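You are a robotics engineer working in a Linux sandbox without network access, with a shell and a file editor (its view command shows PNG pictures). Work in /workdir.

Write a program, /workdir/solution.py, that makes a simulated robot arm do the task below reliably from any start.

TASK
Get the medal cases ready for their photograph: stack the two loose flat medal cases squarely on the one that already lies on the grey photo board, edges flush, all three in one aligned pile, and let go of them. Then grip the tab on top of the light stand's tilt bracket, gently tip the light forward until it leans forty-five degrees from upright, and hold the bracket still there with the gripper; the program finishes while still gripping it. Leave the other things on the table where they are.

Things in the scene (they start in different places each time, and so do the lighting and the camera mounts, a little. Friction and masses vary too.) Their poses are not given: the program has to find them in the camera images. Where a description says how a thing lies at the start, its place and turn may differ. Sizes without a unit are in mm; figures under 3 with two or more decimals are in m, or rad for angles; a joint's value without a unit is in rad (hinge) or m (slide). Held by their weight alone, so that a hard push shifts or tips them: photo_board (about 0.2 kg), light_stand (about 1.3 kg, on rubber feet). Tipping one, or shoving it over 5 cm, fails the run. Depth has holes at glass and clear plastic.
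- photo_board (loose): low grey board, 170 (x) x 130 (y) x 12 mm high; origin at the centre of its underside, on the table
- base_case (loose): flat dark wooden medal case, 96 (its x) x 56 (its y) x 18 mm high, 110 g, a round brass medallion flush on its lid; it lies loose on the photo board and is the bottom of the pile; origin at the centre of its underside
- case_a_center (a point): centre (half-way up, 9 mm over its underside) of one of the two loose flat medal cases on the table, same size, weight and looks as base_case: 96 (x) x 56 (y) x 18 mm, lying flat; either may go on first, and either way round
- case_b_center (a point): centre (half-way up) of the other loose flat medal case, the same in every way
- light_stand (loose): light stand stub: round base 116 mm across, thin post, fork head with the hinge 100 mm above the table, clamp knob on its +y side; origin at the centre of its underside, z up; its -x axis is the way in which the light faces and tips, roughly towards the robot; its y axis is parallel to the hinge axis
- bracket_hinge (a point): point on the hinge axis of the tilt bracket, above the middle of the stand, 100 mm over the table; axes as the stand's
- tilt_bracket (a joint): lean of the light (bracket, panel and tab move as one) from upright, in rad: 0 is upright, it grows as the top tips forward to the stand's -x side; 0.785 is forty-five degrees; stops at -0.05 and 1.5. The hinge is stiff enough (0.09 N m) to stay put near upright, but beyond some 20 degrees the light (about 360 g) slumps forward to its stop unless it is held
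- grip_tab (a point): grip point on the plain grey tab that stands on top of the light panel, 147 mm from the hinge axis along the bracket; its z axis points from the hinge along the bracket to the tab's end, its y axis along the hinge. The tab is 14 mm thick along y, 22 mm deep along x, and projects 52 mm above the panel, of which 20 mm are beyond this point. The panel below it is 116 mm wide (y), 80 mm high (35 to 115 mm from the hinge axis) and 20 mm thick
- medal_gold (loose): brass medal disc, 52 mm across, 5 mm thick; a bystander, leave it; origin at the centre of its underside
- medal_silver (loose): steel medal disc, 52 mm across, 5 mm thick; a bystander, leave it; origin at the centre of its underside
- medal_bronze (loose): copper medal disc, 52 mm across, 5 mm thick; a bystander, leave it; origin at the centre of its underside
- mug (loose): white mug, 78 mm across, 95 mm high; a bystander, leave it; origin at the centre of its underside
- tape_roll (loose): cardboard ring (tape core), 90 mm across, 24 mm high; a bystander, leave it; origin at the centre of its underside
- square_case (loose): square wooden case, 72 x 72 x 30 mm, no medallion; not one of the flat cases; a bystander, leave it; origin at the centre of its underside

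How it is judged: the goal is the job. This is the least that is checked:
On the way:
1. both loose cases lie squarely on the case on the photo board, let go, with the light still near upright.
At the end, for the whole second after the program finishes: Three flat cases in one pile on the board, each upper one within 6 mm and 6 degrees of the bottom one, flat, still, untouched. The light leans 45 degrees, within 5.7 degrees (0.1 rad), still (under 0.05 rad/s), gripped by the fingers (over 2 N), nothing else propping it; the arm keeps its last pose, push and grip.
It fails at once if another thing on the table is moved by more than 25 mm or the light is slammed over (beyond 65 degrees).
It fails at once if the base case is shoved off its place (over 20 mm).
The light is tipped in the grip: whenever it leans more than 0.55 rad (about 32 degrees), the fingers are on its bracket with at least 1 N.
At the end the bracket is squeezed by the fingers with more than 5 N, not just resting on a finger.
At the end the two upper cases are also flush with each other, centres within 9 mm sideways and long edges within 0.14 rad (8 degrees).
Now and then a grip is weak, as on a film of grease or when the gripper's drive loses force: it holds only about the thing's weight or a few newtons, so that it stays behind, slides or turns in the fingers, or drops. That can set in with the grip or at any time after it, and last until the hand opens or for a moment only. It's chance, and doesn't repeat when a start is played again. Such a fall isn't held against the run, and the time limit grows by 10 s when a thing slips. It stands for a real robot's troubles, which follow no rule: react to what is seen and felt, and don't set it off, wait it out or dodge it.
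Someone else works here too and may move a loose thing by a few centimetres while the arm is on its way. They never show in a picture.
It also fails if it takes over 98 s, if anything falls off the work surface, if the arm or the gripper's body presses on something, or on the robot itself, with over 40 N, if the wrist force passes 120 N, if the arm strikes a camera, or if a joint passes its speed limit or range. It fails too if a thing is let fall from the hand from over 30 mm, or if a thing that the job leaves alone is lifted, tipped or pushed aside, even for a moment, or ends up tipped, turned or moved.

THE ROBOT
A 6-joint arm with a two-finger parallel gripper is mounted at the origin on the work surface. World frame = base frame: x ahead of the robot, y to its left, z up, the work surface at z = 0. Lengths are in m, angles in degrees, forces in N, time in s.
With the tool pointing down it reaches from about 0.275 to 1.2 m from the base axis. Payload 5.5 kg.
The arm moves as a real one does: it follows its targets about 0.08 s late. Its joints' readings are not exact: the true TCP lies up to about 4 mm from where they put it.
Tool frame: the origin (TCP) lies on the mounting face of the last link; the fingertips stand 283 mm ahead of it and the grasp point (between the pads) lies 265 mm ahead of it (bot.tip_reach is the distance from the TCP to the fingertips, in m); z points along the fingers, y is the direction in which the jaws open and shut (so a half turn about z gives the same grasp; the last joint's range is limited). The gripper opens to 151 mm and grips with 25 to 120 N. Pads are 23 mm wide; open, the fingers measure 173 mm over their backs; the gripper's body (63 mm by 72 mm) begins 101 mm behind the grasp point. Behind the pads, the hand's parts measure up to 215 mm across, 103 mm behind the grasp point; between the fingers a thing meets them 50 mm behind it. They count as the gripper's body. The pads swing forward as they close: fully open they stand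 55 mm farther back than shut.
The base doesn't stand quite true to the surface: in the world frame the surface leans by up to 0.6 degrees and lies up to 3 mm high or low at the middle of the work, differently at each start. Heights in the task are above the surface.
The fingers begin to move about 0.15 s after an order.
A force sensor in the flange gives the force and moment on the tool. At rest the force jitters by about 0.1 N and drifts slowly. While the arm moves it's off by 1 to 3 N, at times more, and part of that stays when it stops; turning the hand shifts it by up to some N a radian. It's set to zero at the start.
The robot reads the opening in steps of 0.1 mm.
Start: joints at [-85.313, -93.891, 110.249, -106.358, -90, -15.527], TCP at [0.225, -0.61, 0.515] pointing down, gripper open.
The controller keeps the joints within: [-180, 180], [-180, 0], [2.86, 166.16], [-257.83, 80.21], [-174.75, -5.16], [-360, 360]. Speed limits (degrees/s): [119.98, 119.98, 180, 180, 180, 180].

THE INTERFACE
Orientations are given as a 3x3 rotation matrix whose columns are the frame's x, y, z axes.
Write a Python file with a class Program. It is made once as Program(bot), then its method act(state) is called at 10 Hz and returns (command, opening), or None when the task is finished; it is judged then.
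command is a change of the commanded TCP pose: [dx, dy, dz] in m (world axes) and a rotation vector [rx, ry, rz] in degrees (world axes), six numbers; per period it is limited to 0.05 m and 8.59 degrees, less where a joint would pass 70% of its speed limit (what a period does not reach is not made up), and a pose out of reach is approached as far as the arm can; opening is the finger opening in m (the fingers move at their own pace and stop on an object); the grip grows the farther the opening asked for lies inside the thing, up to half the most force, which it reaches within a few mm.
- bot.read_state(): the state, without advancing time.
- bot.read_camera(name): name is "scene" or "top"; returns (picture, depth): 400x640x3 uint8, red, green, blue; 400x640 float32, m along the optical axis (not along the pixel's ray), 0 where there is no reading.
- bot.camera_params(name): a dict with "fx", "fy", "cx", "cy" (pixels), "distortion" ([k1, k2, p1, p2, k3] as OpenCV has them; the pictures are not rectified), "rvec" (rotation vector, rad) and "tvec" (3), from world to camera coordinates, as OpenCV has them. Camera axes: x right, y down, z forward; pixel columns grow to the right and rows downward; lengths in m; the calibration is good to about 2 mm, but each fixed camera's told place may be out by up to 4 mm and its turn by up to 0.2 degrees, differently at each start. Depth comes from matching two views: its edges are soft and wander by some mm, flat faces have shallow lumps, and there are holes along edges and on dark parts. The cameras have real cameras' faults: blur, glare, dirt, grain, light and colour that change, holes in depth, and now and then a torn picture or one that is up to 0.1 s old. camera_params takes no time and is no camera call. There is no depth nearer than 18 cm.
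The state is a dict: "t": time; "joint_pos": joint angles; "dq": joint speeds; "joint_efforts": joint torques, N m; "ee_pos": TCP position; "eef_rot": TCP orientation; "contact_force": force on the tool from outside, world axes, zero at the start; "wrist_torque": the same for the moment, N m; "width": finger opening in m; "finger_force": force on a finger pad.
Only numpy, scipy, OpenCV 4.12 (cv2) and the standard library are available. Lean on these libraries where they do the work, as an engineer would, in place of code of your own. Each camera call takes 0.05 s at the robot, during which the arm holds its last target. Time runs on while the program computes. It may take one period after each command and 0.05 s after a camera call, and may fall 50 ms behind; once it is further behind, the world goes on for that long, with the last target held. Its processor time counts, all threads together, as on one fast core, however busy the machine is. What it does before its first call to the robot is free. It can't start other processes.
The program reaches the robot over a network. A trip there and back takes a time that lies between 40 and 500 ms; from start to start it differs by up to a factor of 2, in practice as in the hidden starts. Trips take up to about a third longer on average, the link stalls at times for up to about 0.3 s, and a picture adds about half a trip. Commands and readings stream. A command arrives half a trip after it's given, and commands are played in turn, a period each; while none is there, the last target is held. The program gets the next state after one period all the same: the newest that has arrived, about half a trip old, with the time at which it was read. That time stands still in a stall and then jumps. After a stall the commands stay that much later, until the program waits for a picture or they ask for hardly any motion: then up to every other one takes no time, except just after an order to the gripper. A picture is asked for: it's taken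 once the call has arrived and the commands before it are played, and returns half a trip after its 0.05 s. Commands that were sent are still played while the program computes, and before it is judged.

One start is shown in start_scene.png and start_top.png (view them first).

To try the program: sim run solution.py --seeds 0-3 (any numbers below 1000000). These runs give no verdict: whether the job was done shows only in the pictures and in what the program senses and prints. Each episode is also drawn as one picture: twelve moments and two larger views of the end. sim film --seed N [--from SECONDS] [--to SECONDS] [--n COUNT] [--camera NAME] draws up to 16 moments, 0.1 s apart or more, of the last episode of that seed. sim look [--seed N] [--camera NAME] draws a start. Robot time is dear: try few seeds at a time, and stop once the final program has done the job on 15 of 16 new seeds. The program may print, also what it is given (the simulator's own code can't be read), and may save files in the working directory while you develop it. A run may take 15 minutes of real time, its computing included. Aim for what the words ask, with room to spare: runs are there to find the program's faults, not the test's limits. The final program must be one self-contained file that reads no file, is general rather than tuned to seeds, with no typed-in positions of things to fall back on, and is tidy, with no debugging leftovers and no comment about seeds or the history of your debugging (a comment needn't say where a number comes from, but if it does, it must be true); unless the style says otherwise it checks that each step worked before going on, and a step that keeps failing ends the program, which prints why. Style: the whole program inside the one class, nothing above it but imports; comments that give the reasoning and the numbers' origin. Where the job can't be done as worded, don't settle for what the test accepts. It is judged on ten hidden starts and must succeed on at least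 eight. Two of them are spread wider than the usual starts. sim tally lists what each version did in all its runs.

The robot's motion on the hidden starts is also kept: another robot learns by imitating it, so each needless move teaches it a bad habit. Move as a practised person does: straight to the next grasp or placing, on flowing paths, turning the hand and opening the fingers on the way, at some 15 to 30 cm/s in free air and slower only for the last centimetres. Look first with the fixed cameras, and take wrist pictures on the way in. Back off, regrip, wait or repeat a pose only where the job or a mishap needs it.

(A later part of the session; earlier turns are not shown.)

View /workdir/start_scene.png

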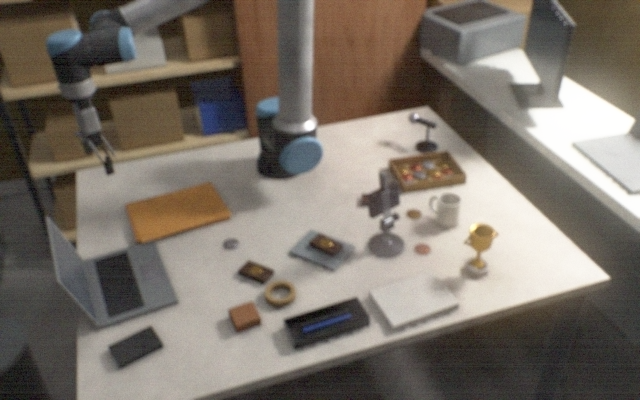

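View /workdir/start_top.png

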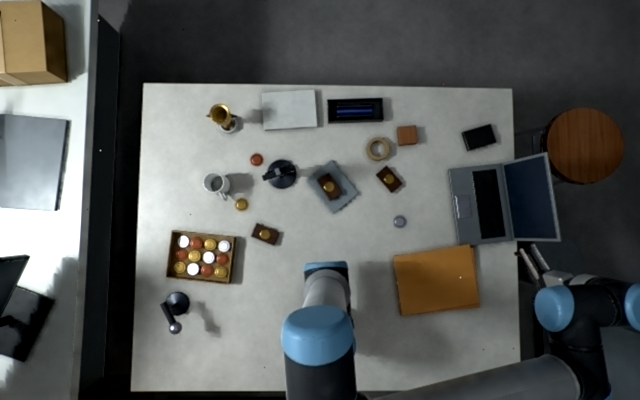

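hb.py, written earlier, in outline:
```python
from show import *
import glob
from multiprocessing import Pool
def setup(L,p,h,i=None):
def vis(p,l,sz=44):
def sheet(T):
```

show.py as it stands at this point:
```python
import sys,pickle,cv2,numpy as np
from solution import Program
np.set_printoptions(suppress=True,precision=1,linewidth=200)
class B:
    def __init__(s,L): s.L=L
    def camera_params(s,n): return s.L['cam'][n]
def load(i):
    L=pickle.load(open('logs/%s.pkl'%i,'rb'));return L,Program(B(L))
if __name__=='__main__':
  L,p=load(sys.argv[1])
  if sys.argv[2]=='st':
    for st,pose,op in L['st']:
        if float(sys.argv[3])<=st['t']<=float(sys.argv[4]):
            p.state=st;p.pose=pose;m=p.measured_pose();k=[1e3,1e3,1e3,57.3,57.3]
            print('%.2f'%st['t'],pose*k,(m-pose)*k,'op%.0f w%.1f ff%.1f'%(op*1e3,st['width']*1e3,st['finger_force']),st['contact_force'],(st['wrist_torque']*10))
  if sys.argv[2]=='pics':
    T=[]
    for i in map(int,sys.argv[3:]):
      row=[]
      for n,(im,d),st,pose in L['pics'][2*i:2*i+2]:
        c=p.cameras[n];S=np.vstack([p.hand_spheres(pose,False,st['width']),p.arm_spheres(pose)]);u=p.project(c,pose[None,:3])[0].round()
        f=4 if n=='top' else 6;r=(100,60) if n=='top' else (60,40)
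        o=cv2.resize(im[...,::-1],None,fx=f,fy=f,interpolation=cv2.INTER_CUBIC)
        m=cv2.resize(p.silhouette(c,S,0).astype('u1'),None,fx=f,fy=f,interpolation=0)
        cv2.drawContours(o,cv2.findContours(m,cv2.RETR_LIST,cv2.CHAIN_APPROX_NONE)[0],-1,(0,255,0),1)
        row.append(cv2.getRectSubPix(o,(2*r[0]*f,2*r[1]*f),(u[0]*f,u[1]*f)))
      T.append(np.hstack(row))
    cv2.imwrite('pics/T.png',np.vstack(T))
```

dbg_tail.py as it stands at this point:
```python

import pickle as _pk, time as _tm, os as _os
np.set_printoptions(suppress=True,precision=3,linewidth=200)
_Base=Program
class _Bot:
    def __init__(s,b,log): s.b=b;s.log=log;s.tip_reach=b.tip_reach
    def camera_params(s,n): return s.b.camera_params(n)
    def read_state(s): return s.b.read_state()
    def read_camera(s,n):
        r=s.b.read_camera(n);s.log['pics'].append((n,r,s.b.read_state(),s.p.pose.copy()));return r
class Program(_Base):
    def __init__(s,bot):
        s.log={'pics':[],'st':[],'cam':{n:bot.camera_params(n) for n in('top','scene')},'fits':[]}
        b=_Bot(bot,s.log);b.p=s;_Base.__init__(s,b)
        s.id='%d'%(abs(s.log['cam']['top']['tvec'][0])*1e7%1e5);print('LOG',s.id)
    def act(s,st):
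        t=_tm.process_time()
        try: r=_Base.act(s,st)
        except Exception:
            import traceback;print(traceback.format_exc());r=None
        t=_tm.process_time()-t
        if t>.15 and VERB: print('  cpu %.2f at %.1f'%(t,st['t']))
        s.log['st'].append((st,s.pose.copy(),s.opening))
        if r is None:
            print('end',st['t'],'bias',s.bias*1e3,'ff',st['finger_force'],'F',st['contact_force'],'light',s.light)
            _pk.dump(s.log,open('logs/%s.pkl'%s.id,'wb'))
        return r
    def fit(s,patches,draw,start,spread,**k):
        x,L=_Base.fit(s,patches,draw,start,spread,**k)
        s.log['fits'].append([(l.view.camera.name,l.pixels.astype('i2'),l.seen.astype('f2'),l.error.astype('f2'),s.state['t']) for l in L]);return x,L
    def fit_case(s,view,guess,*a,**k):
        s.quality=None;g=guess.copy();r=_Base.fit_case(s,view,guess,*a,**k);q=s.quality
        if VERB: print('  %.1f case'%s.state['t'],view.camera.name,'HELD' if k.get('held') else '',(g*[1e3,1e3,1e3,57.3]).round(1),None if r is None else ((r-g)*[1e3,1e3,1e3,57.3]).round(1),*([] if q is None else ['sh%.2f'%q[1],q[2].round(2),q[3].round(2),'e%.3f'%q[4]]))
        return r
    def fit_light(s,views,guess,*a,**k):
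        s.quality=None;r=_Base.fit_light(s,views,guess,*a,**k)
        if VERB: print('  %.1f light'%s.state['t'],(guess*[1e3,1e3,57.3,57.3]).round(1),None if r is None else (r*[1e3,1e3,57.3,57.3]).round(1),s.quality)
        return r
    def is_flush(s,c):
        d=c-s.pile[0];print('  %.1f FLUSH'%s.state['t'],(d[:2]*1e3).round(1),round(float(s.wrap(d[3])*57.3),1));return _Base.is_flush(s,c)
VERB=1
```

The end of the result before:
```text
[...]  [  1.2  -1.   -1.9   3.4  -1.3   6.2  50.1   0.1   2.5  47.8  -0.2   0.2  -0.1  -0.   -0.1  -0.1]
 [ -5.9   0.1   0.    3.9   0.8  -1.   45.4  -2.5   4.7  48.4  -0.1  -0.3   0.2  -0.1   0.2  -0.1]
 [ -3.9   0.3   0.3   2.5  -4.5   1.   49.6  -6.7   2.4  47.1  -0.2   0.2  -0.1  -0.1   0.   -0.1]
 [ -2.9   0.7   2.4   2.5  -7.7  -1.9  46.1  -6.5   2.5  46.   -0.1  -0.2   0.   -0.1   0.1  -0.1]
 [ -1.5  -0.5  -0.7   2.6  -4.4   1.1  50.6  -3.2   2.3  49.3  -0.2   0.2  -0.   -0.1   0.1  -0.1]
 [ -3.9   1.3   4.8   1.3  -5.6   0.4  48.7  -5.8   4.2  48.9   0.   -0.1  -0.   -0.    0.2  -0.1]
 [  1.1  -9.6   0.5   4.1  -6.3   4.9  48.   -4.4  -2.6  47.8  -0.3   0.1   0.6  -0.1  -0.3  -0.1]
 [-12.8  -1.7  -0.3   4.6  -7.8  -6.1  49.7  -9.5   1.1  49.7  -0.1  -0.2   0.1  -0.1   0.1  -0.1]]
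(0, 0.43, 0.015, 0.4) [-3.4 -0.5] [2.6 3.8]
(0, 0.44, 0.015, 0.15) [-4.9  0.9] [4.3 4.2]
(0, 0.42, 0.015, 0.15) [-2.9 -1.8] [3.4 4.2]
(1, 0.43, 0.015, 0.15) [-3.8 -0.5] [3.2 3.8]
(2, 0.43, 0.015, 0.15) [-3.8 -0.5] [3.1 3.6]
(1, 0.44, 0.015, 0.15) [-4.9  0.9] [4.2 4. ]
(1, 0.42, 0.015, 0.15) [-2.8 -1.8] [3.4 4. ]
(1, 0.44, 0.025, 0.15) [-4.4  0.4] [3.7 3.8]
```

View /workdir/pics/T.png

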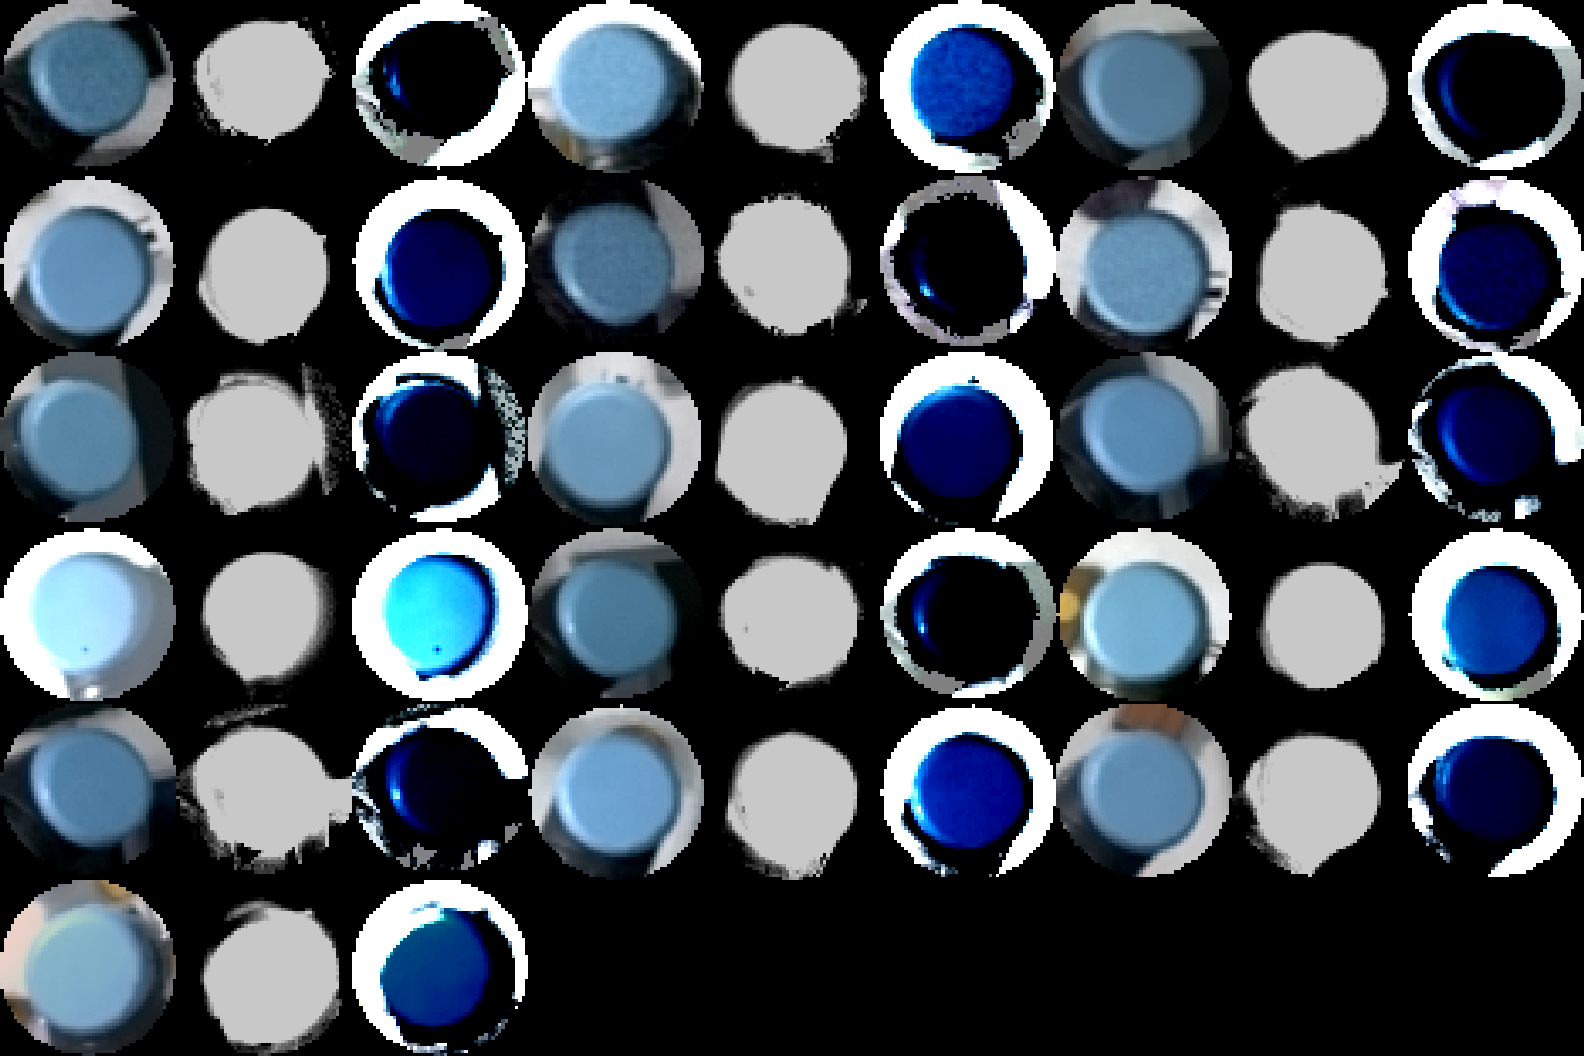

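```bash
cd /workdir; mv logs logs1; mkdir logs; python3 - <<'E'
s=open('cal_tail.py').read();s=s[:s.index("    def swing")]+'''    def look(s,*a,**k):
        s.bot.b.read_camera('scene');return _B2.look(s,*a,**k)
VERB=0
'''
open('cal_tail.py','w').write(s)
E
cat solution.py dbg_tail.py cal_tail.py > dbg.py; sim run dbg.py --seeds 8-15 | grep -v drawn
sed -i 's/for i,o in enumerate(.*/for i,o in enumerate([(.445,.015,.004),(.435,.015,.004),(.425,.015,.004),(.435,.001,0),(.425,.001,0)]):/' hb3.py; OMP_NUM_THREADS=1 python3 hb3.py
```

```text
seed 8: ran (34.01 s, 1.62 s of it while the program computed)
  peaks (forces smoothed over 0.04 s; joint_speed as a share of its limit): {'wrist_N': 17.36, 'joint_speed': 0.34}; upsets: ['case_a was moved 16 mm at 3.1 s']
  printed:
    LOG 902
    6.1 s: the case slipped from the fingers; looking again
      17.4 FLUSH [-2.5 -0.8] 2.6
      25.4 FLUSH [ 0.9 -0.6] 0.7
    end 31.8167 bias [-3.228 -2.914] ff 59.84332549800456 F [-1.014 11.211 -4.865] light [0.677 0.116 0.378 0.785]
seed 9: ran (27.23 s, 1.22 s of it while the program computed)
  peaks (forces smoothed over 0.04 s; joint_speed as a share of its limit): {'wrist_N': 17.41, 'joint_speed': 0.34}; upsets: ['case_a was moved 22 mm at 3.2 s']
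  printed:
    LOG 99615
      11.5 FLUSH [-3.   4.2] 0.6
      20.0 FLUSH [-0.1  5.3] 0.7
    end 25.0583 bias [-2.723 -0.326] ff 59.96892071329057 F [-11.108  -3.438   3.131] light [ 0.667  0.011 -0.282  0.785]
seed 10: ran (28.74 s, 1.15 s of it while the program computed)
  peaks (forces smoothed over 0.04 s; joint_speed as a share of its limit): {'wrist_N': 15.62, 'joint_speed': 0.44}
  printed:
    LOG 43690
      13.4 FLUSH [ 0.1 -0.3] -0.0
      21.7 FLUSH [1. 2.] -3.0
    end 26.7417 bias [-0.585 -2.632] ff 59.67146947012225 F [ 3.515 -1.925 -2.467] light [ 0.664  0.044 -0.389  0.785]
seed 11: stopped at 42.22 s: the program stopped with an error, or used up its computing time (42.22 s, 4.16 s of it while the program computed)
  peaks (forces smoothed over 0.04 s; joint_speed as a share of its limit): {'wrist_N': 14.45, 'joint_speed': 0.33}
  printed:
    Traceback (most recent call last):
      File "/workdir/dbg.py", line 966, in act
        _pk.dump(s.log,open('logs/%s.pkl'%s.id,'wb'))
        ~~~~~~~~^^^^^^^^^^^^^^^^^^^^^^^^^^^^^^^^^^^^^
    OSError: [Errno 27] File too large
    LOG 71679
      12.1 FLUSH [-0.6 -0.4] 0.9
    12.1 s: the case is not where it was; looking again
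      13.8 FLUSH [ 0.5 -0.2] 0.4
    15.7 s: the case is not where it was; looking again
      18.1 FLUSH [ 0.5 -0.5] 0.6
    19.9 s: the case is not where it was; looking again
      21.6 FLUSH [ 0.  -0.2] 0.2
    23.3 s: the case is not where it was; looking again
      25.0 FLUSH [ 0.3 -0.3] 1.6
    26.7 s: the case is not where it was; looking again
      28.4 FLUSH [ 0.6 -0.1] -1.1
    30.1 s: the case is not where it was; looking again
      31.8 FLUSH [ 0.7 -0.4] 0.8
    33.5 s: the case is not where it was; looking again
      35.1 FLUSH [-0.3 -0.2] 1.1
    37.0 s: the case is not where it was; looking again
      38.7 FLUSH [ 0.6 -0.3] 0.7
    40.5 s: the case is not where it was; looking again
      42.2 FLUSH [-0.2  0.1] 1.1
    Stopped at 41.7 s: the cases would not stay in a flush pile
    end 41.6667 bias [-1.277 -2.875] ff 0.0 F [2.819 3.44  0.363] light [0.619 0.04  0.544 0.041]
seed 12: ran (27.46 s, 1.26 s of it while the program computed)
  peaks (forces smoothed over 0.04 s; joint_speed as a share of its limit): {'wrist_N': 19.71, 'joint_speed': 0.43}
  printed:
    LOG 88128
      12.2 FLUSH [-0.6 -1.9] -0.2
      20.2 FLUSH [-2.3 -0.1] 0.2
    end 25.5833 bias [-3.572 -5.955] ff 59.721622886027035 F [ 4.061 -0.433 -3.486] light [0.644 0.111 0.558 0.785]
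seed 13: ran (26.27 s, 1.38 s of it while the program computed)
  peaks (forces smoothed over 0.04 s; joint_speed as a share of its limit): {'wrist_N': 18.48, 'joint_speed': 0.34}; upsets: ['case_a was moved 32 mm at 6.7 s']
  printed:
    LOG 74167
      11.3 FLUSH [-1.4 -2.3] 1.1
      19.3 FLUSH [ 0.1 -0.8] 0.7
    end 24.2417 bias [-3.088 -5.337] ff 59.13535669318662 F [ 5.398 -4.245 -3.768] light [0.611 0.222 0.373 0.785]
seed 14: ran (28.31 s, 1.12 s of it while the program computed)
  peaks (forces smoothed over 0.04 s; joint_speed as a share of its limit): {'wrist_N': 19.49, 'joint_speed': 0.36}
  printed:
    LOG 18698
      12.6 FLUSH [0.  1.3] 0.9
      21.6 FLUSH [2.1 3. ] 2.3
    end 26.25 bias [ 3.623 -4.063] ff 59.702266090162084 F [ 2.24   1.497 -3.852] light [0.643 0.175 0.529 0.785]
seed 15: ran (29.17 s, 0.81 s of it while the program computed)
  peaks (forces smoothed over 0.04 s; joint_speed as a share of its limit): {'wrist_N': 17.55, 'joint_speed': 0.46}
  printed:
    LOG 89066
      13.2 FLUSH [-5.6  1.9] 0.1
      21.4 FLUSH [-5.3  1.6] 0.0
    end 27.1333 bias [-2.868 -6.402] ff 59.572222699462145 F [ 3.475 -5.014 -4.79 ] light [0.557 0.184 0.124 0.785]
8 run
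multiprocessing.pool.RemoteTraceback: 
"""
Traceback (most recent call last):
  File "/workdir/hb3.py", line 17, in one
    f,o=a;L,p=show.load(f[5:-4]);R=[];T=[]
              ~~~~~~~~~^^^^^^^^^
  File "/workdir/show.py", line 8, in load
    L=pickle.load(open('logs/%s.pkl'%i,'rb'));return L,Program(B(L))
_pickle.UnpicklingError: pickle data was truncated
"""

The above exception was the direct cause of the following exception:

Traceback (most recent call last):
  File "/workdir/hb3.py", line 27, in <module>
    r=P.map(one,[(f,o) for f in sorted(glob.glob('logs/*.pkl'))]);R=np.vstack([a[0] for a in r]);print(o,R[:,:2].mean(0),R[:,:2].std(0))
_pickle.UnpicklingError: pickle data was truncated
```

```bash
cd /workdir; rm logs/71679.pkl; OMP_NUM_THREADS=1 python3 hb3.py
python3 - <<'E'
s=open('hb2.py').read();s=s[:s.index("  P=Pool(4)")]+'''  P=Pool(4);o=dict(shadow=1,rb=False,hb=False,ft=.039,band=4.5,bleed=.9,blur=1.6,fb=1,g=1,lum=1)
  run(o,True);run(dict(o,rb=True));run(dict(o,fb=0))
'''
open('hb2.py','w').write(s)
E
OMP_NUM_THREADS=1 python3 hb2.py
```

```text
(0.445, 0.015, 0.004) [-5.1  2.5] [5.7 4.6]
(0.435, 0.015, 0.004) [-3.5  1.2] [4.1 4.2]
[[ -16.3   15.8    9.5  -10.5   -1.     6.1   43.6   -1.1    7.5   43.5  596.7 -276.2  453.3 -252.4]
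 [  -2.5   -0.6   -6.     4.9   -5.4    6.    44.    -2.5    6.8   44.3  385.4  161.2  417.6  -84.9]
 [  -3.     1.3   -1.8    3.6   -1.6    4.4   43.5   -1.4    4.1   44.2  509.4 -250.5  431.5 -154.3]
 [  -7.4    0.3    1.1    3.2   -1.3   -0.4   41.6   -3.1    2.8   43.7  523.3  327.3  424.4   57.1]
 [  -0.3    0.7    5.3    3.3    2.6    5.9   43.2    1.     4.8   44.3  443.2 -255.2  438.7 -110.6]
 [  -0.4   -1.5    1.9    5.5   -0.7    4.2   43.5   -0.8    4.5   44.   445.6  125.   438.5   53.4]
 [  -3.1    1.7   -3.7    5.2    1.1    7.3   42.8    0.1    6.4   43.2  478.7 -351.9  471.9 -187.3]
 [  -6.     0.4    2.     4.7   -1.6    2.8   42.2   -1.3    4.9   43.6  467.7  304.9  464.6   -9.3]
 [  -1.    -0.8    0.1    5.4    1.8    6.    43.    -0.5    5.3   44.   440.6 -362.9  404.6  -99.9]
 [  -2.6   -1.4    3.3   12.4   -1.1    4.6   41.4   -1.8    5.1   43.4  532.2  355.3  426.5   -1.4]
 [  -3.4   -0.    -0.9    1.7   -0.1    3.8   43.9   -1.     2.8   44.7  509.6 -285.5  424.8 -205.1]
 [  -0.3    2.5    2.9    2.6   -2.3    1.6   44.7   -1.7    3.5   44.8  456.8   58.8  426.6  -52.9]
 [  -1.5   -0.6   -0.9    3.2    4.8    4.3   43.     3.8    3.8   43.7  513.1 -234.4  472.6 -163. ]
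 [  -0.8   -0.6    1.5    3.9    1.4    1.7   43.9    1.6    3.5   43.5  354.5   80.4  390.8   19.7]]
(0.425, 0.015, 0.004) [-1.8 -0.1] [3.2 4. ]
(0.435, 0.001, 0) [-5.4  2.9] [6.  4.7]
(0.425, 0.001, 0) [-3.8  1.6] [4.4 4.2]
[1, False, False, 0.039, 4.5, 0.9, 1.6, 1, 1, 1] mean [  0.7   0.4  -2.8 -14.9   1.7  25.9] sd [ 3.2  3.7  5.8 10.5  0.2  7. ] mad [2.1 1.2] max [ 9.7 13.4] yaw 1.03
[[ -9.7   1.9   0.5  -0.1   1.1  -0.1   2.2   3.    3.6   1.7   2.8  -0.3   2.8   0. ]
 [ 13.4  -1.6  -1.   -1.6   1.1   0.    1.    0.6  -1.4  -1.1  -0.5  -0.1  -2.1  -1.3]
 [ -2.5  -3.9  -0.6  -2.8  -8.6 -15.7  -5.6  -5.7   1.8   7.9   4.4   3.3  -6.2  -5.1]
 [-28.5 -46.7 -10.3 -11.2 -18.  -20.  -11.3 -11.   -9.3 -10.1  -6.4  -8.5  -8.2  -8.9]
 [  2.    2.1   1.6   1.8   1.6   1.6   1.8   1.8   1.6   1.6   1.9   1.6   1.5   1.7]
 [ 42.1  36.8  25.3  24.2  23.9  22.7  25.5  23.8  18.8  14.3  33.   19.7  28.1  23.7]]
[1, True, False, 0.039, 4.5, 0.9, 1.6, 1, 1, 1] mean [  1.7   0.   -2.8 -15.    1.7  25.9] sd [ 3.4  3.7  5.7 11.2  0.2  7. ] mad [2.4 1.8] max [ 8.6 12.9] yaw 0.75
[1, False, False, 0.039, 4.5, 0.9, 1.6, 0, 1, 1] mean [  0.7   0.4  -2.8 -15.    1.6  26. ] sd [ 3.1  3.7  5.9 10.1  0.   7.1] mad [2.  1.1] max [ 9.6 13.3] yaw 0.93
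```

```bash
cd /workdir; cat > r2.py <<'E'
from hb import *
L,p=load(18698)
for h in L['held']: print({k:(v*1e3 if k!='held' else v) for k,v in h.items() if k in('pose','held','offset','rel','res')})
for d,i,t in(('logs1',11211,3.1),('logs1',79897,2.2),('logs',902,3.1),('logs',99615,3.2),('logs',74167,6.7)):
    L=pickle.load(open(f'{d}/{i}.pkl','rb'));p=Program(B(L));h=L['held'][0];V=setup(L,p,h,0);p.sort_cases(V['top'])
    p.state=min((s[0] for s in L['st']),key=lambda s:abs(s['t']-t));m=p.measured_pose()
    print(i,m[:3]*1e3,[((c[:3]-m[:3])*1e3) for c in p.loose],[round(s[2]['t'],1) for s in L['pics'][::2]])
E
python3 r2.py; python3 show.py 18698 pics 0 1 2; python3 show.py 18698 st 4.5 6.8
sed -i 's/^VERB=0/VERB=1/' cal_tail.py; sed -i "s/s.log\['pics'\].append((n,r,/len(s.log['pics'])<20 and s.log['pics'].append((n,r,/" dbg_tail.py; (cat solution.py dbg_tail.py; echo "Program.TRIES=1") > dbg.py; sim run dbg.py --seeds 11 | grep -v "case top .* None$"
```

View /workdir/pics/T.png

```text
{'pose': array([  453.3,  -252.4,   122.2, -2354.8,     0. ]), 'held': {'drop': np.float64(0.002939975980780784), 'yaw': np.float64(-1.323215329977833), 'picked': array([-0.,  0.])}, 'offset': array([  9.5, -11.9]), 'rel': array([  413.9,  -121.1,    52.6, -2761.6,     0. ]), 'res': array([ 423.4, -131.6,   48.2,  396.1])}
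{'pose': array([  417.6,   -84.9,   103.2, -2730.4,     0. ]), 'held': {'drop': np.float64(0.0029399759807807804), 'yaw': np.float64(-1.455800185529354), 'picked': array([ 0., -0.])}, 'offset': array([-8.2,  2.5]), 'rel': array([  431.6,  -134.8,    70.6, -2753.5,     0. ]), 'res': array([ 425.5, -130. ,   66.2,  420.6])}
11211 [ 518.3 -396.   177.4] [array([  76.4,   56.2, -161.8]), array([ -46.9,  676.2, -158.4])] [0.2, 0.5, 3.8, 7.4, 12.0, 16.1, 19.8, 25.8]
79897 [ 381.  -500.3  229.2] [array([ 154.5,  108.8, -209.8]), array([ 126.5,  647.9, -209.7])] [0.2, 3.4, 7.1, 11.1, 15.9, 20.3, 25.1]
902 [ 450.  -356.4  173. ] [array([  51.7,   58.8, -154.6]), array([  17.2,  448.9, -154.8])] [0.5, 4.0, 7.8, 9.6, 13.2, 17.2, 21.1, 25.1, 32.3]
99615 [ 468.4 -293.3  166.5] [array([  49. ,   64.3, -149.5]), array([  22. ,  379.7, -150.3])] [0.4, 4.1, 7.4, 11.3, 15.7, 19.8, 25.5]
74167 [ 440.7 -143.6   84.9] [array([   6.2, -105.5,  -67.5]), array([ 22.4, 283.7, -66.7])] [0.4, 3.7, 7.4, 11.1, 14.6, 19.1, 24.6]
4.55 [ 598.3 -274.9   41.2  -75.8    0. ] [-0.9 -1.1 35.9  0.  -0. ] op84 w84.0 ff0.0 [0.1 0.3 1.6] [-0.4 -0.2  0.1]
4.64 [ 598.3 -274.9   34.6  -75.8    0. ] [-0.3 -0.7 33.8  0.  -0. ] op84 w84.0 ff0.0 [0.  0.5 1. ] [-0.1 -0.4  0.2]
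4.75 [ 598.3 -274.9   29.9  -75.8    0. ] [-0.  -0.2 23.1  0.  -0. ] op84 w84.0 ff0.0 [0.2 0.4 0.4] [ 0.2  0.2 -0. ]
4.86 [ 598.3 -274.9   25.2  -75.8    0. ] [-0.2  0.2 15.2  0.   0. ] op84 w84.0 ff0.0 [-0.7  0.9 -0.9] [0.3 0.1 0.1]
4.95 [ 598.3 -274.9   22.3  -75.8    0. ] [-0.2  0.2 11.8  0.   0. ] op84 w84.0 ff0.0 [-0.2  0.4 -0.5] [ 0.  -0.2  0.2]
5.06 [ 598.3 -274.9   22.3  -75.8    0. ] [-0.   0.1  6.6  0.   0. ] op48 w84.0 ff0.0 [ 0.3 -0.5 -0.2] [ 0.1 -0.2 -0.2]
5.15 [ 598.3 -274.9   22.3  -75.8    0. ] [-0.1  0.1  2.7  0.   0. ] op48 w84.0 ff0.0 [ 0.3  0.1 -0.1] [-0.   0.1  0.1]
5.24 [ 598.3 -274.9   22.3  -75.8    0. ] [-0.1  0.1  0.3 -0.   0. ] op48 w84.0 ff0.0 [ 0.1 -0.  -0.3] [-0.   0.1 -0.1]
5.36 [ 598.3 -274.9   22.3  -75.8    0. ] [-0.1  0.1 -0.1 -0.   0. ] op48 w79.0 ff0.0 [ 0.1  0.1 -0.2] [-0.3 -0.2 -0. ]
5.46 [ 598.3 -274.9   22.3  -75.8    0. ] [-0.  0. -0.  0.  0.] op48 w63.1 ff0.0 [ 0.1  0.1 -0.2] [-0.1 -0.2  0.1]
5.55 [ 598.3 -274.9   25.8  -75.8    0. ] [ 0.6 -0.4 -2.8  0.  -0.1] op48 w53.2 ff63.4 [-0.6  1.8  8.6] [7.9 3.5 0.1]
5.66 [ 598.3 -274.9   35.9  -75.8    0. ] [  0.5  -0.4 -13.    0.   -0.1] op48 w53.2 ff63.3 [-0.4  1.   8.5] [ 3.4  2.2 -0. ]
5.76 [ 598.3 -274.9   52.9  -75.8    0. ] [  0.1  -0.1 -29.5   0.   -0. ] op48 w53.1 ff63.3 [-0.1  0.5 -1.6] [ 0.2  0.4 -0.1]
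5.85 [ 597.4 -275.3   73.2  -75.9    0. ] [  0.5   0.7 -46.1   0.    0. ] op48 w53.1 ff63.2 [-0.6 -0.1 -3.1] [0.1 0.5 0. ]
5.95 [ 591.1 -278.    86.4  -76.3    0. ] [  6.7   3.4 -48.7   0.5   0.1] op48 w53.1 ff63.2 [-1.7  0.4 -3.4] [-0.1  0.5  0.1]
6.05 [ 576.4 -283.3   95.3  -78.     0. ] [ 21.4   8.4 -40.7   2.1   0. ] op48 w53.1 ff63.3 [ 0.3 -1.  -1.7] [ 0.1 -0.3 -0. ]
6.15 [ 557.2 -287.6  103.1  -82.     0. ] [ 39.2  11.7 -29.5   6.1  -0. ] op48 w53.1 ff63.2 [ 0.9  0.6 -1. ] [ 0.4 -2.2  0.1]
6.25 [ 539.3 -288.9  109.2  -87.7    0. ] [ 49.9  10.  -22.2  11.1  -0. ] op48 w53.1 ff63.2 [ 2.5  1.2 -1.1] [ 0.6 -3.1  0.1]
6.36 [ 523.6 -287.9  113.8  -94.1    0. ] [ 49.1   3.9 -17.1  15.2  -0. ] op48 w53.1 ff63.3 [-0.4  0.3 -0.9] [-0.5 -1.3  0.1]
6.45 [ 509.5 -285.2  117.1 -100.7    0. ] [ 46.2  -2.4 -13.6  17.9  -0. ] op48 w53.1 ff63.3 [ 1.   0.9 -0.7] [-1.3  0.3  0. ]
6.56 [ 496.7 -281.   119.6 -107.5    0. ] [40.1 -7.6 -9.7 18.6 -0. ] op48 w53.1 ff63.3 [ 0.1  0.2 -1.1] [-0.8  0.6 -0.1]
6.65 [ 484.7 -275.7  121.3 -114.4    0. ] [ 37.8 -11.9  -7.3  19.7  -0. ] op48 w53.1 ff63.3 [ 1.4  0.4 -0.7] [-0.7  0.7  0.1]
6.75 [ 473.5 -269.2  122.3 -121.4    0. ] [ 34.9 -15.5  -5.   20.    0. ] op48 w53.1 ff63.3 [ 0.   1.5 -1.3] [-0.5  0.5 -0. ]
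seed 11: ran (21.44 s, 2.48 s of it while the program computed)
  peaks (forces smoothed over 0.04 s; joint_speed as a share of its limit): {'wrist_N': 14.99, 'joint_speed': 0.33}
  printed:
    LOG 71679
      0.4 case top  [ 488.5 -353.8   19.7  126. ] [-2.3 -0.7  0.   7.6] sh1.00 [0.18 0.05 0.09] [0.1  0.   0.14] e0.027
      0.4 case top  [360.  289.   17.2  54. ] [ 0.5  3.  -0.  -5.5] sh1.00 [0.16 0.03 0.07] [0.07 0.   0.22] e0.025
      0.4 case top  [ 419.8 -175.    31.   162. ] [  0.8   2.5  -0.  -10.5] sh1.00 [0.19 0.05 0.08] [0.11 0.   0.14] e0.028
      0.4 case top  [ 630.8 -362.2   31.9  126. ] None sh1.00 [ 0.08 -0.01  0.  ] [0.23 0.   0.21] e0.058
      0.4 case top  [ 737.6 -602.8   20.8  108. ] None sh1.00 [ 0. -0.  0.] [-0.01  0.01  0.08] e0.029
      0.4 case scene  [ 430.5 -182.5   31.   144. ] [-5.1  2.4 -0.   8.7] sh1.00 [0.16 0.06 0.04] [ 0.18 -0.03  0.16] e0.023
      0.4 case scene  [ 425.4 -180.2   31.   152.7] [-0.1  0.2 -0.   0. ] sh1.00 [0.16 0.06 0.04] [ 0.18 -0.03  0.16] e0.025
      0.4 case scene  [ 496.2 -360.5   19.7  126. ] [-3.1  0.5 -0.   7.5] sh1.00 [0.19 0.07 0.07] [ 0.15 -0.03  0.14] e0.022
      0.4 case scene  [ 493.1 -360.    19.7  133.5] [ 0. -0.  0.  0.] sh1.00 [0.19 0.07 0.07] [ 0.15 -0.03  0.14] e0.023
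      0.4 case scene  [370.4 282.   17.3  54. ] None sh1.00 [0.13 0.04 0.  ] [ 0.19 -0.04  0.19] e0.039
      0.4 light [620.9  44.1  27.7   4.6] [620.5  39.   31.1   2.4] ([('top', 1258, np.float64(0.028515851939333647)), ('scene', 3094, np.float64(0.049068598875193305))], array([0.002, 0.004]))
      cpu 1.02 at 0.0
      3.6 case scene  [ 486.2 -354.5   19.7  133.6] [ 0.1  0.6 -0.  -0.5] sh0.90 [0.18 0.06 0.07] [ 0.14 -0.03  0.13] e0.022
      7.0 case scene  [ 420.5 -172.5   31.   151.5] [-1.2 -0.  -0.  -0.3] sh0.91 [0.16 0.05 0.04] [ 0.16 -0.03  0.14] e0.023
      7.0 case scene HELD [ 409.  -232.7   83.   -30.3] [ 3.2  5.  -0.   0.3] sh0.54 [ 0.11  0.04 -0.  ] [ 0.15 -0.02  0.13] e0.050
      cpu 0.15 at 6.4
      11.7 case top  [ 420.5 -172.5   49.   151.5] [-1.1 -1.8  0.  -1.8] sh1.00 [0.18 0.04 0.08] [ 0.13 -0.01  0.14] e0.026
      11.7 FLUSH [-1.1 -1.8] -1.8
      11.7 case scene  [360.4 292.   17.2  48.5] None sh0.96 [0.14 0.04 0.  ] [ 0.18 -0.04  0.18] e0.041
      11.7 case scene  [370.4 290.   17.2  54. ] None sh0.98 [0.13 0.04 0.  ] [ 0.19 -0.04  0.18] e0.038
    11.7 s: the case is not where it was; looking again
      cpu 0.29 at 11.4
      13.3 case top  [360.  289.   17.2  54. ] [ 0.2  2.7 -0.  -6.5] sh1.00 [0.2  0.03 0.09] [ 0.1  -0.03  0.27] e0.035
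      13.3 case top  [ 419. -176.   49.  144.] [ 0.9  1.9 -0.   8.4] sh1.00 [0.23 0.04 0.11] [ 0.14 -0.02  0.18] e0.033
      13.3 case top  [ 630.8 -362.2   31.9  126. ] None sh1.00 [ 0.07 -0.01 -0.  ] [ 0.19 -0.01  0.15] e0.050
      13.3 case top  [ 729.6 -602.8   20.8  108. ] None sh1.00 [ 0. -0.  0.] [-0.01 -0.    0.09] e0.029
      13.3 FLUSH [-0.5 -1.5] 0.9
      cpu 0.34 at 12.9
      14.9 case scene  [360.2 291.7  17.2  47.5] None sh0.97 [0.13 0.04 0.  ] [ 0.19 -0.04  0.18] e0.039
      14.9 case scene  [370.2 289.7  17.2  54. ] None sh1.00 [0.13 0.04 0.  ] [ 0.19 -0.04  0.18] e0.037
    14.9 s: the case is not where it was; looking again
      cpu 0.18 at 14.6
      16.5 case top  [360.  289.   17.2  54. ] [ 0.3  3.  -0.  -6.6] sh1.00 [0.22 0.03 0.1 ] [ 0.11 -0.03  0.28] e0.036
      16.5 case top  [ 419. -176.   49.  144.] [ 0.8  1.9 -0.   8.5] sh1.00 [0.24 0.05 0.11] [ 0.15 -0.02  0.18] e0.033
      16.5 case top  [ 634.8 -362.2   31.9  108. ] None sh1.00 [ 0.06 -0.01 -0.  ] [ 0.2  -0.01  0.14] e0.044
      16.5 case top  [ 729.6 -602.8   20.8  108. ] None sh1.00 [ 0. -0.  0.] [-0.   -0.    0.09] e0.030
      16.5 FLUSH [-0.7 -1.5] 1.1
      cpu 0.37 at 16.0
      18.0 case scene  [360.3 292.   17.2  47.4] None sh0.97 [0.13 0.04 0.  ] [ 0.18 -0.03  0.18] e0.039
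      18.0 case scene  [370.3 290.   17.2  54. ] None sh1.00 [0.13 0.04 0.  ] [ 0.18 -0.03  0.18] e0.037
    18.0 s: the case is not where it was; looking again
      cpu 0.24 at 17.7
      19.6 case top  [360.  289.   17.2  54. ] [ 1.   2.6 -0.  -5.7] sh1.00 [0.17 0.04 0.08] [0.08 0.02 0.23] e0.023
      19.6 case top  [ 630.8 -362.2   31.9  126. ] None sh1.00 [ 0.08 -0.01  0.  ] [0.24 0.02 0.23] e0.058
      19.6 case top  [ 419. -176.   49.  162.] [ 0.5  2.  -0.  -9.6] sh1.00 [0.17 0.05 0.07] [0.1  0.01 0.12] e0.025
      19.6 case top  [ 741.6 -602.8   20.8  108. ] None sh1.00 [ 0. -0.  0.] [-0.01  0.01  0.1 ] e0.030
      19.6 FLUSH [-1.  -1.4] 0.9
    Stopped at 19.2 s: the cases would not stay in a flush pile
      cpu 0.60 at 19.2
    end 19.1833 bias [-2.156 -4.375] ff 0.0 F [1.732 5.169 1.023] light [0.621 0.039 0.543 0.041]
seed 11 drawn, picture: /workdir/pics/film_27_11.png
1 run
```

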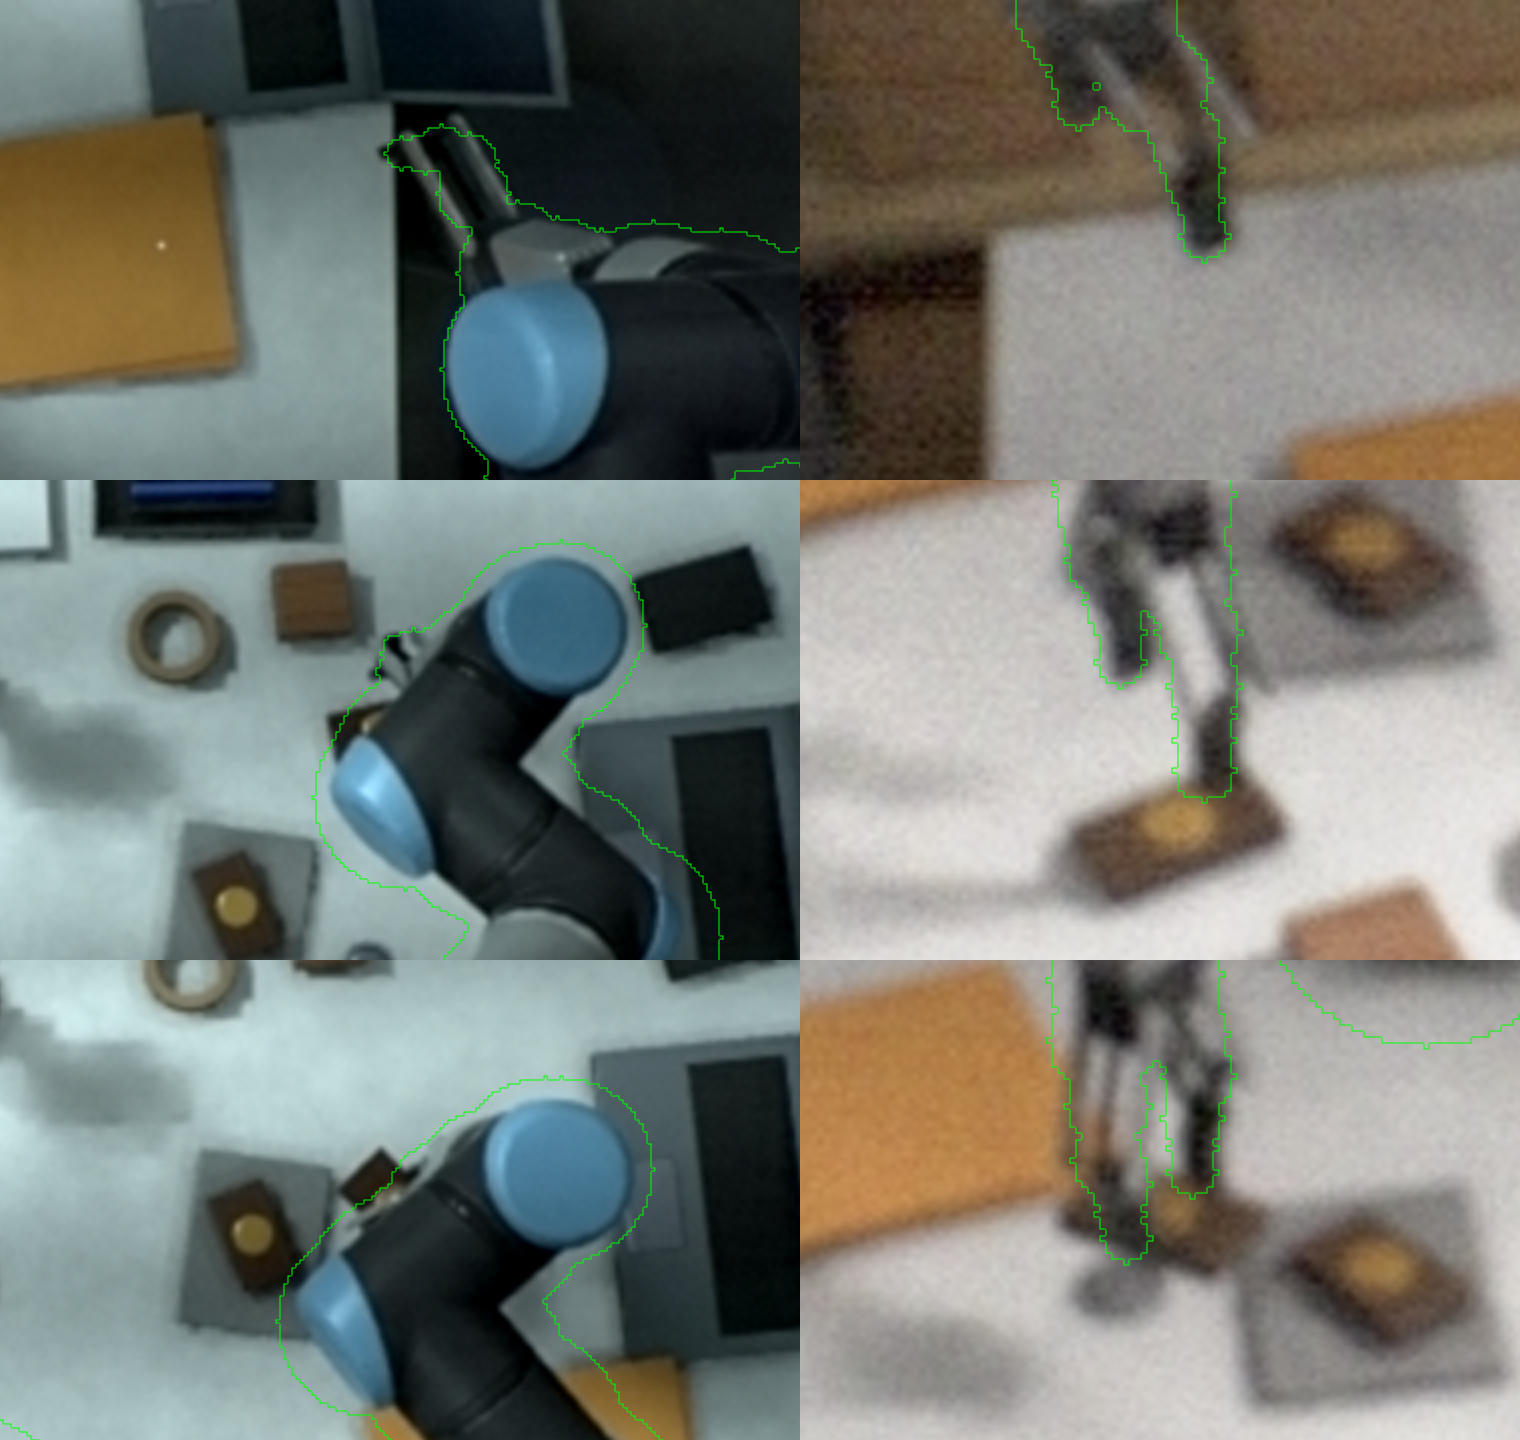

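```bash
cd /workdir; python3 show.py 18698 st 6.9 10.6 | cut -c1-150; python3 show.py 18698 pics 3 4 5
```

View /workdir/pics/T.png

```text
6.96 [ 458.1 -257.2  122.5 -131.6    0. ] [ 24.6 -17.3  -1.1  15.9   0. ] op48 w53.1 ff63.3 [-0.2  1.  -1.9] [-0.5  0.3  0.1]
7.05 [ 454.5 -253.7  122.3 -134.1    0. ] [ 18.4 -14.9  -0.   12.3   0. ] op48 w53.1 ff63.3 [-0.9  0.1 -1.4] [-0.1  0.6  0.1]
7.15 [ 453.3 -252.4  122.2 -134.9    0. ] [10.8 -9.7  0.3  7.4  0. ] op48 w53.1 ff63.3 [ 0.7  0.5 -1.2] [ 0.4  1.  -0.2]
7.25 [ 452.4 -249.4  122.1 -135.3    0. ] [ 5.7 -7.5  0.3  3.8  0. ] op48 w53.1 ff63.3 [-0.   0.6 -1.6] [0.6 0.9 0. ]
8.02 [ 449.8 -240.9  122.  -136.6    0. ] [  3.4 -11.5   0.    1.6   0. ] op48 w53.1 ff63.3 [-0.1  0.6 -1.6] [-0.   0.2  0. ]
8.12 [ 445.8 -227.6  121.6 -139.2    0. ] [  7.1 -23.8   0.4   4.1   0. ] op48 w53.1 ff63.2 [ 0.2  0.1 -1.3] [-1.  -0.3  0.2]
8.22 [ 440.7 -210.5  120.5 -143.4    0. ] [ 10.9 -36.4   1.5   7.7  -0. ] op48 w53.1 ff63.3 [ 0.6  0.8 -1.7] [-1.6 -0.7  0.1]
8.32 [ 434.8 -190.9  118.1 -148.5    0. ] [ 13.8 -46.3   3.8  11.2  -0. ] op48 w53.1 ff63.2 [ 0.2 -0.5 -0.4] [-1.4 -0.6  0. ]
8.42 [ 428.8 -170.7  113.8 -153.3    0. ] [ 15.7 -52.2   7.5  12.9  -0. ] op48 w53.1 ff63.2 [-0.8 -1.2 -1.1] [-1.1 -0.5  0.1]
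8.52 [ 422.3 -149.1  106.  -157.     0. ] [ 17.6 -58.5  14.1  12.8  -0. ] op48 w53.1 ff63.3 [ 0.8 -1.3 -1.1] [-2.9 -1.   0.1]
8.62 [ 417.  -131.1   93.9 -158.2    0. ] [ 17.4 -57.8  23.6   9.2   0. ] op48 w53.1 ff63.3 [ 0.3 -0.5 -1.3] [-0.5 -0.4  0.1]
8.72 [ 414.5 -122.9   79.8 -158.2    0. ] [ 13.9 -45.7  33.    4.7   0. ] op48 w53.1 ff63.2 [ 1.2 -0.3 -0.5] [-0.7 -0.4  0.2]
8.82 [ 414.1 -121.4   69.6 -158.2    0. ] [  8.2 -26.5  34.9   1.5   0. ] op48 w53.1 ff63.3 [-0.1  0.9  0.5] [1.  0.1 0.1]
8.92 [ 414.  -121.2   65.3 -158.2    0. ] [  3.2 -10.2  27.1   0.3   0. ] op48 w53.1 ff63.3 [-0.3  1.6 -0.5] [3.3 1.1 0.1]
9.02 [ 414.  -121.2   62.4 -158.2    0. ] [ 0.6 -2.1 16.7  0.  -0. ] op48 w53.1 ff63.3 [-0.4  3.4 -1.8] [2.5 1.3 0. ]
9.11 [ 414.  -121.1   59.5 -158.2    0. ] [-0.1 -0.2 10.7  0.  -0. ] op48 w53.1 ff63.3 [-0.8  1.7 -3.1] [0.6 0.2 0.2]
9.22 [ 414.  -121.1   56.5 -158.2    0. ] [-0.2  0.1  8.4  0.  -0. ] op48 w53.1 ff63.3 [-0.4  1.1 -1.2] [-0.1  0.   0. ]
9.32 [ 413.9 -121.1   54.1 -158.2    0. ] [-0.1  0.1  7.8  0.  -0. ] op48 w53.1 ff63.3 [-0.7  1.2 -1. ] [-0.3 -0.1  0.1]
9.42 [ 413.9 -121.1   52.6 -158.2    0. ] [-0.1  0.1  6.4  0.  -0. ] op48 w53.1 ff63.3 [-0.6  1.2 -1. ] [-0.4 -0.1  0.1]
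9.52 [ 413.9 -121.1   52.6 -158.2    0. ] [-0.1  0.1  3.6  0.  -0. ] op84 w53.1 ff63.3 [-0.4  1.2 -1.2] [-0.4 -0.1  0.1]
9.62 [ 413.9 -121.1   52.6 -158.2    0. ] [-0.1  0.1  1.3  0.  -0. ] op84 w53.1 ff63.3 [-0.9  1.3 -1.2] [-0.1 -0.2 -0. ]
9.71 [ 413.9 -121.1   52.6 -158.2    0. ] [-0.1  0.1  0.1  0.  -0. ] op84 w53.1 ff63.3 [-0.5  1.2 -1. ] [-0.3 -0.1 -0. ]
9.82 [ 413.9 -121.1   52.6 -158.2    0. ] [-0.1  0.1 -0.1 -0.  -0. ] op84 w57.0 ff0.0 [-0.6  1.3  0.4] [-0.3  0.2  0. ]
9.93 [ 413.9 -121.1   56.2 -158.2    0. ] [-0.   0.  -3.6  0.   0. ] op84 w74.1 ff0.0 [-0.7  1.1  0.5] [-0.3 -0.1  0.1]
10.03 [ 413.9 -121.1   66.6 -158.2    0. ] [  0.    0.  -13.9   0.    0. ] op84 w84.0 ff0.0 [-0.5  1.2  0.3] [-0.1 -0.1  0.1]
10.12 [ 413.9 -120.8   83.6 -158.2    0. ] [ -0.1  -0.1 -30.4  -0.   -0. ] op84 w84.0 ff0.0 [-0.4  0.8 -0.2] [-0.2  0.   0.1]
10.22 [ 413.6 -117.4   97.4 -157.9    0. ] [  0.1  -3.4 -39.8  -0.4  -0. ] op84 w84.0 ff0.0 [-0.5  1.6 -1.8] [-0.1  0.3  0.1]
10.32 [ 412.5 -107.2  102.6 -156.5    0. ] [  1.1 -13.6 -34.1  -1.8  -0. ] op84 w84.0 ff0.0 [ 0.1  2.2 -2.7] [-0.2  0.2  0.2]
10.42 [ 411.   -91.7  103.2 -153.2    0. ] [  3.  -28.6 -18.8  -5.   -0. ] op84 w84.0 ff0.0 [ 0.1 -0.3  0. ] [-1.2 -0.3  0.1]
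10.51 [ 409.1  -73.3  103.2 -147.9    0. ] [  4.7 -43.4  -6.7  -9.8   0. ] op84 w84.0 ff0.0 [-0.2 -1.   2.2] [-2.8 -0.6 -0.1]
```

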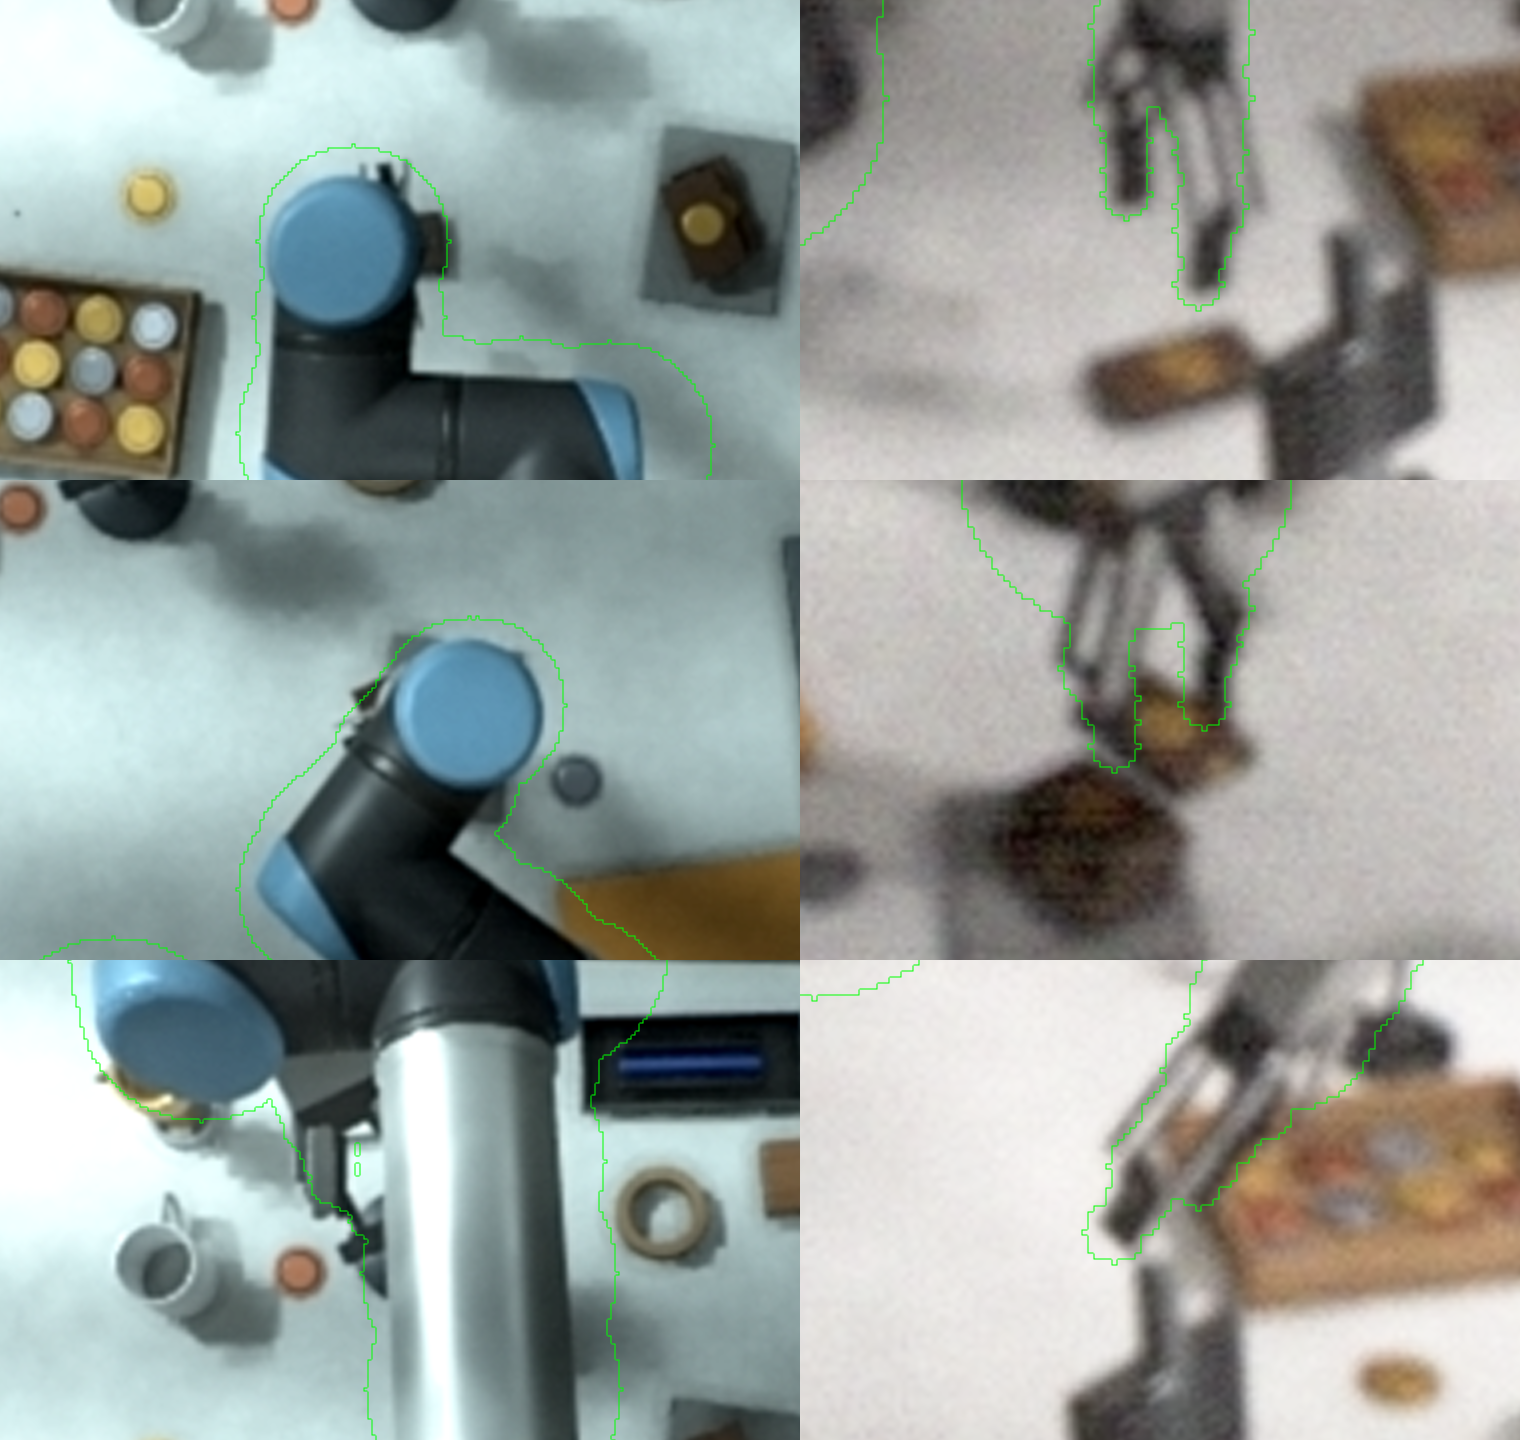

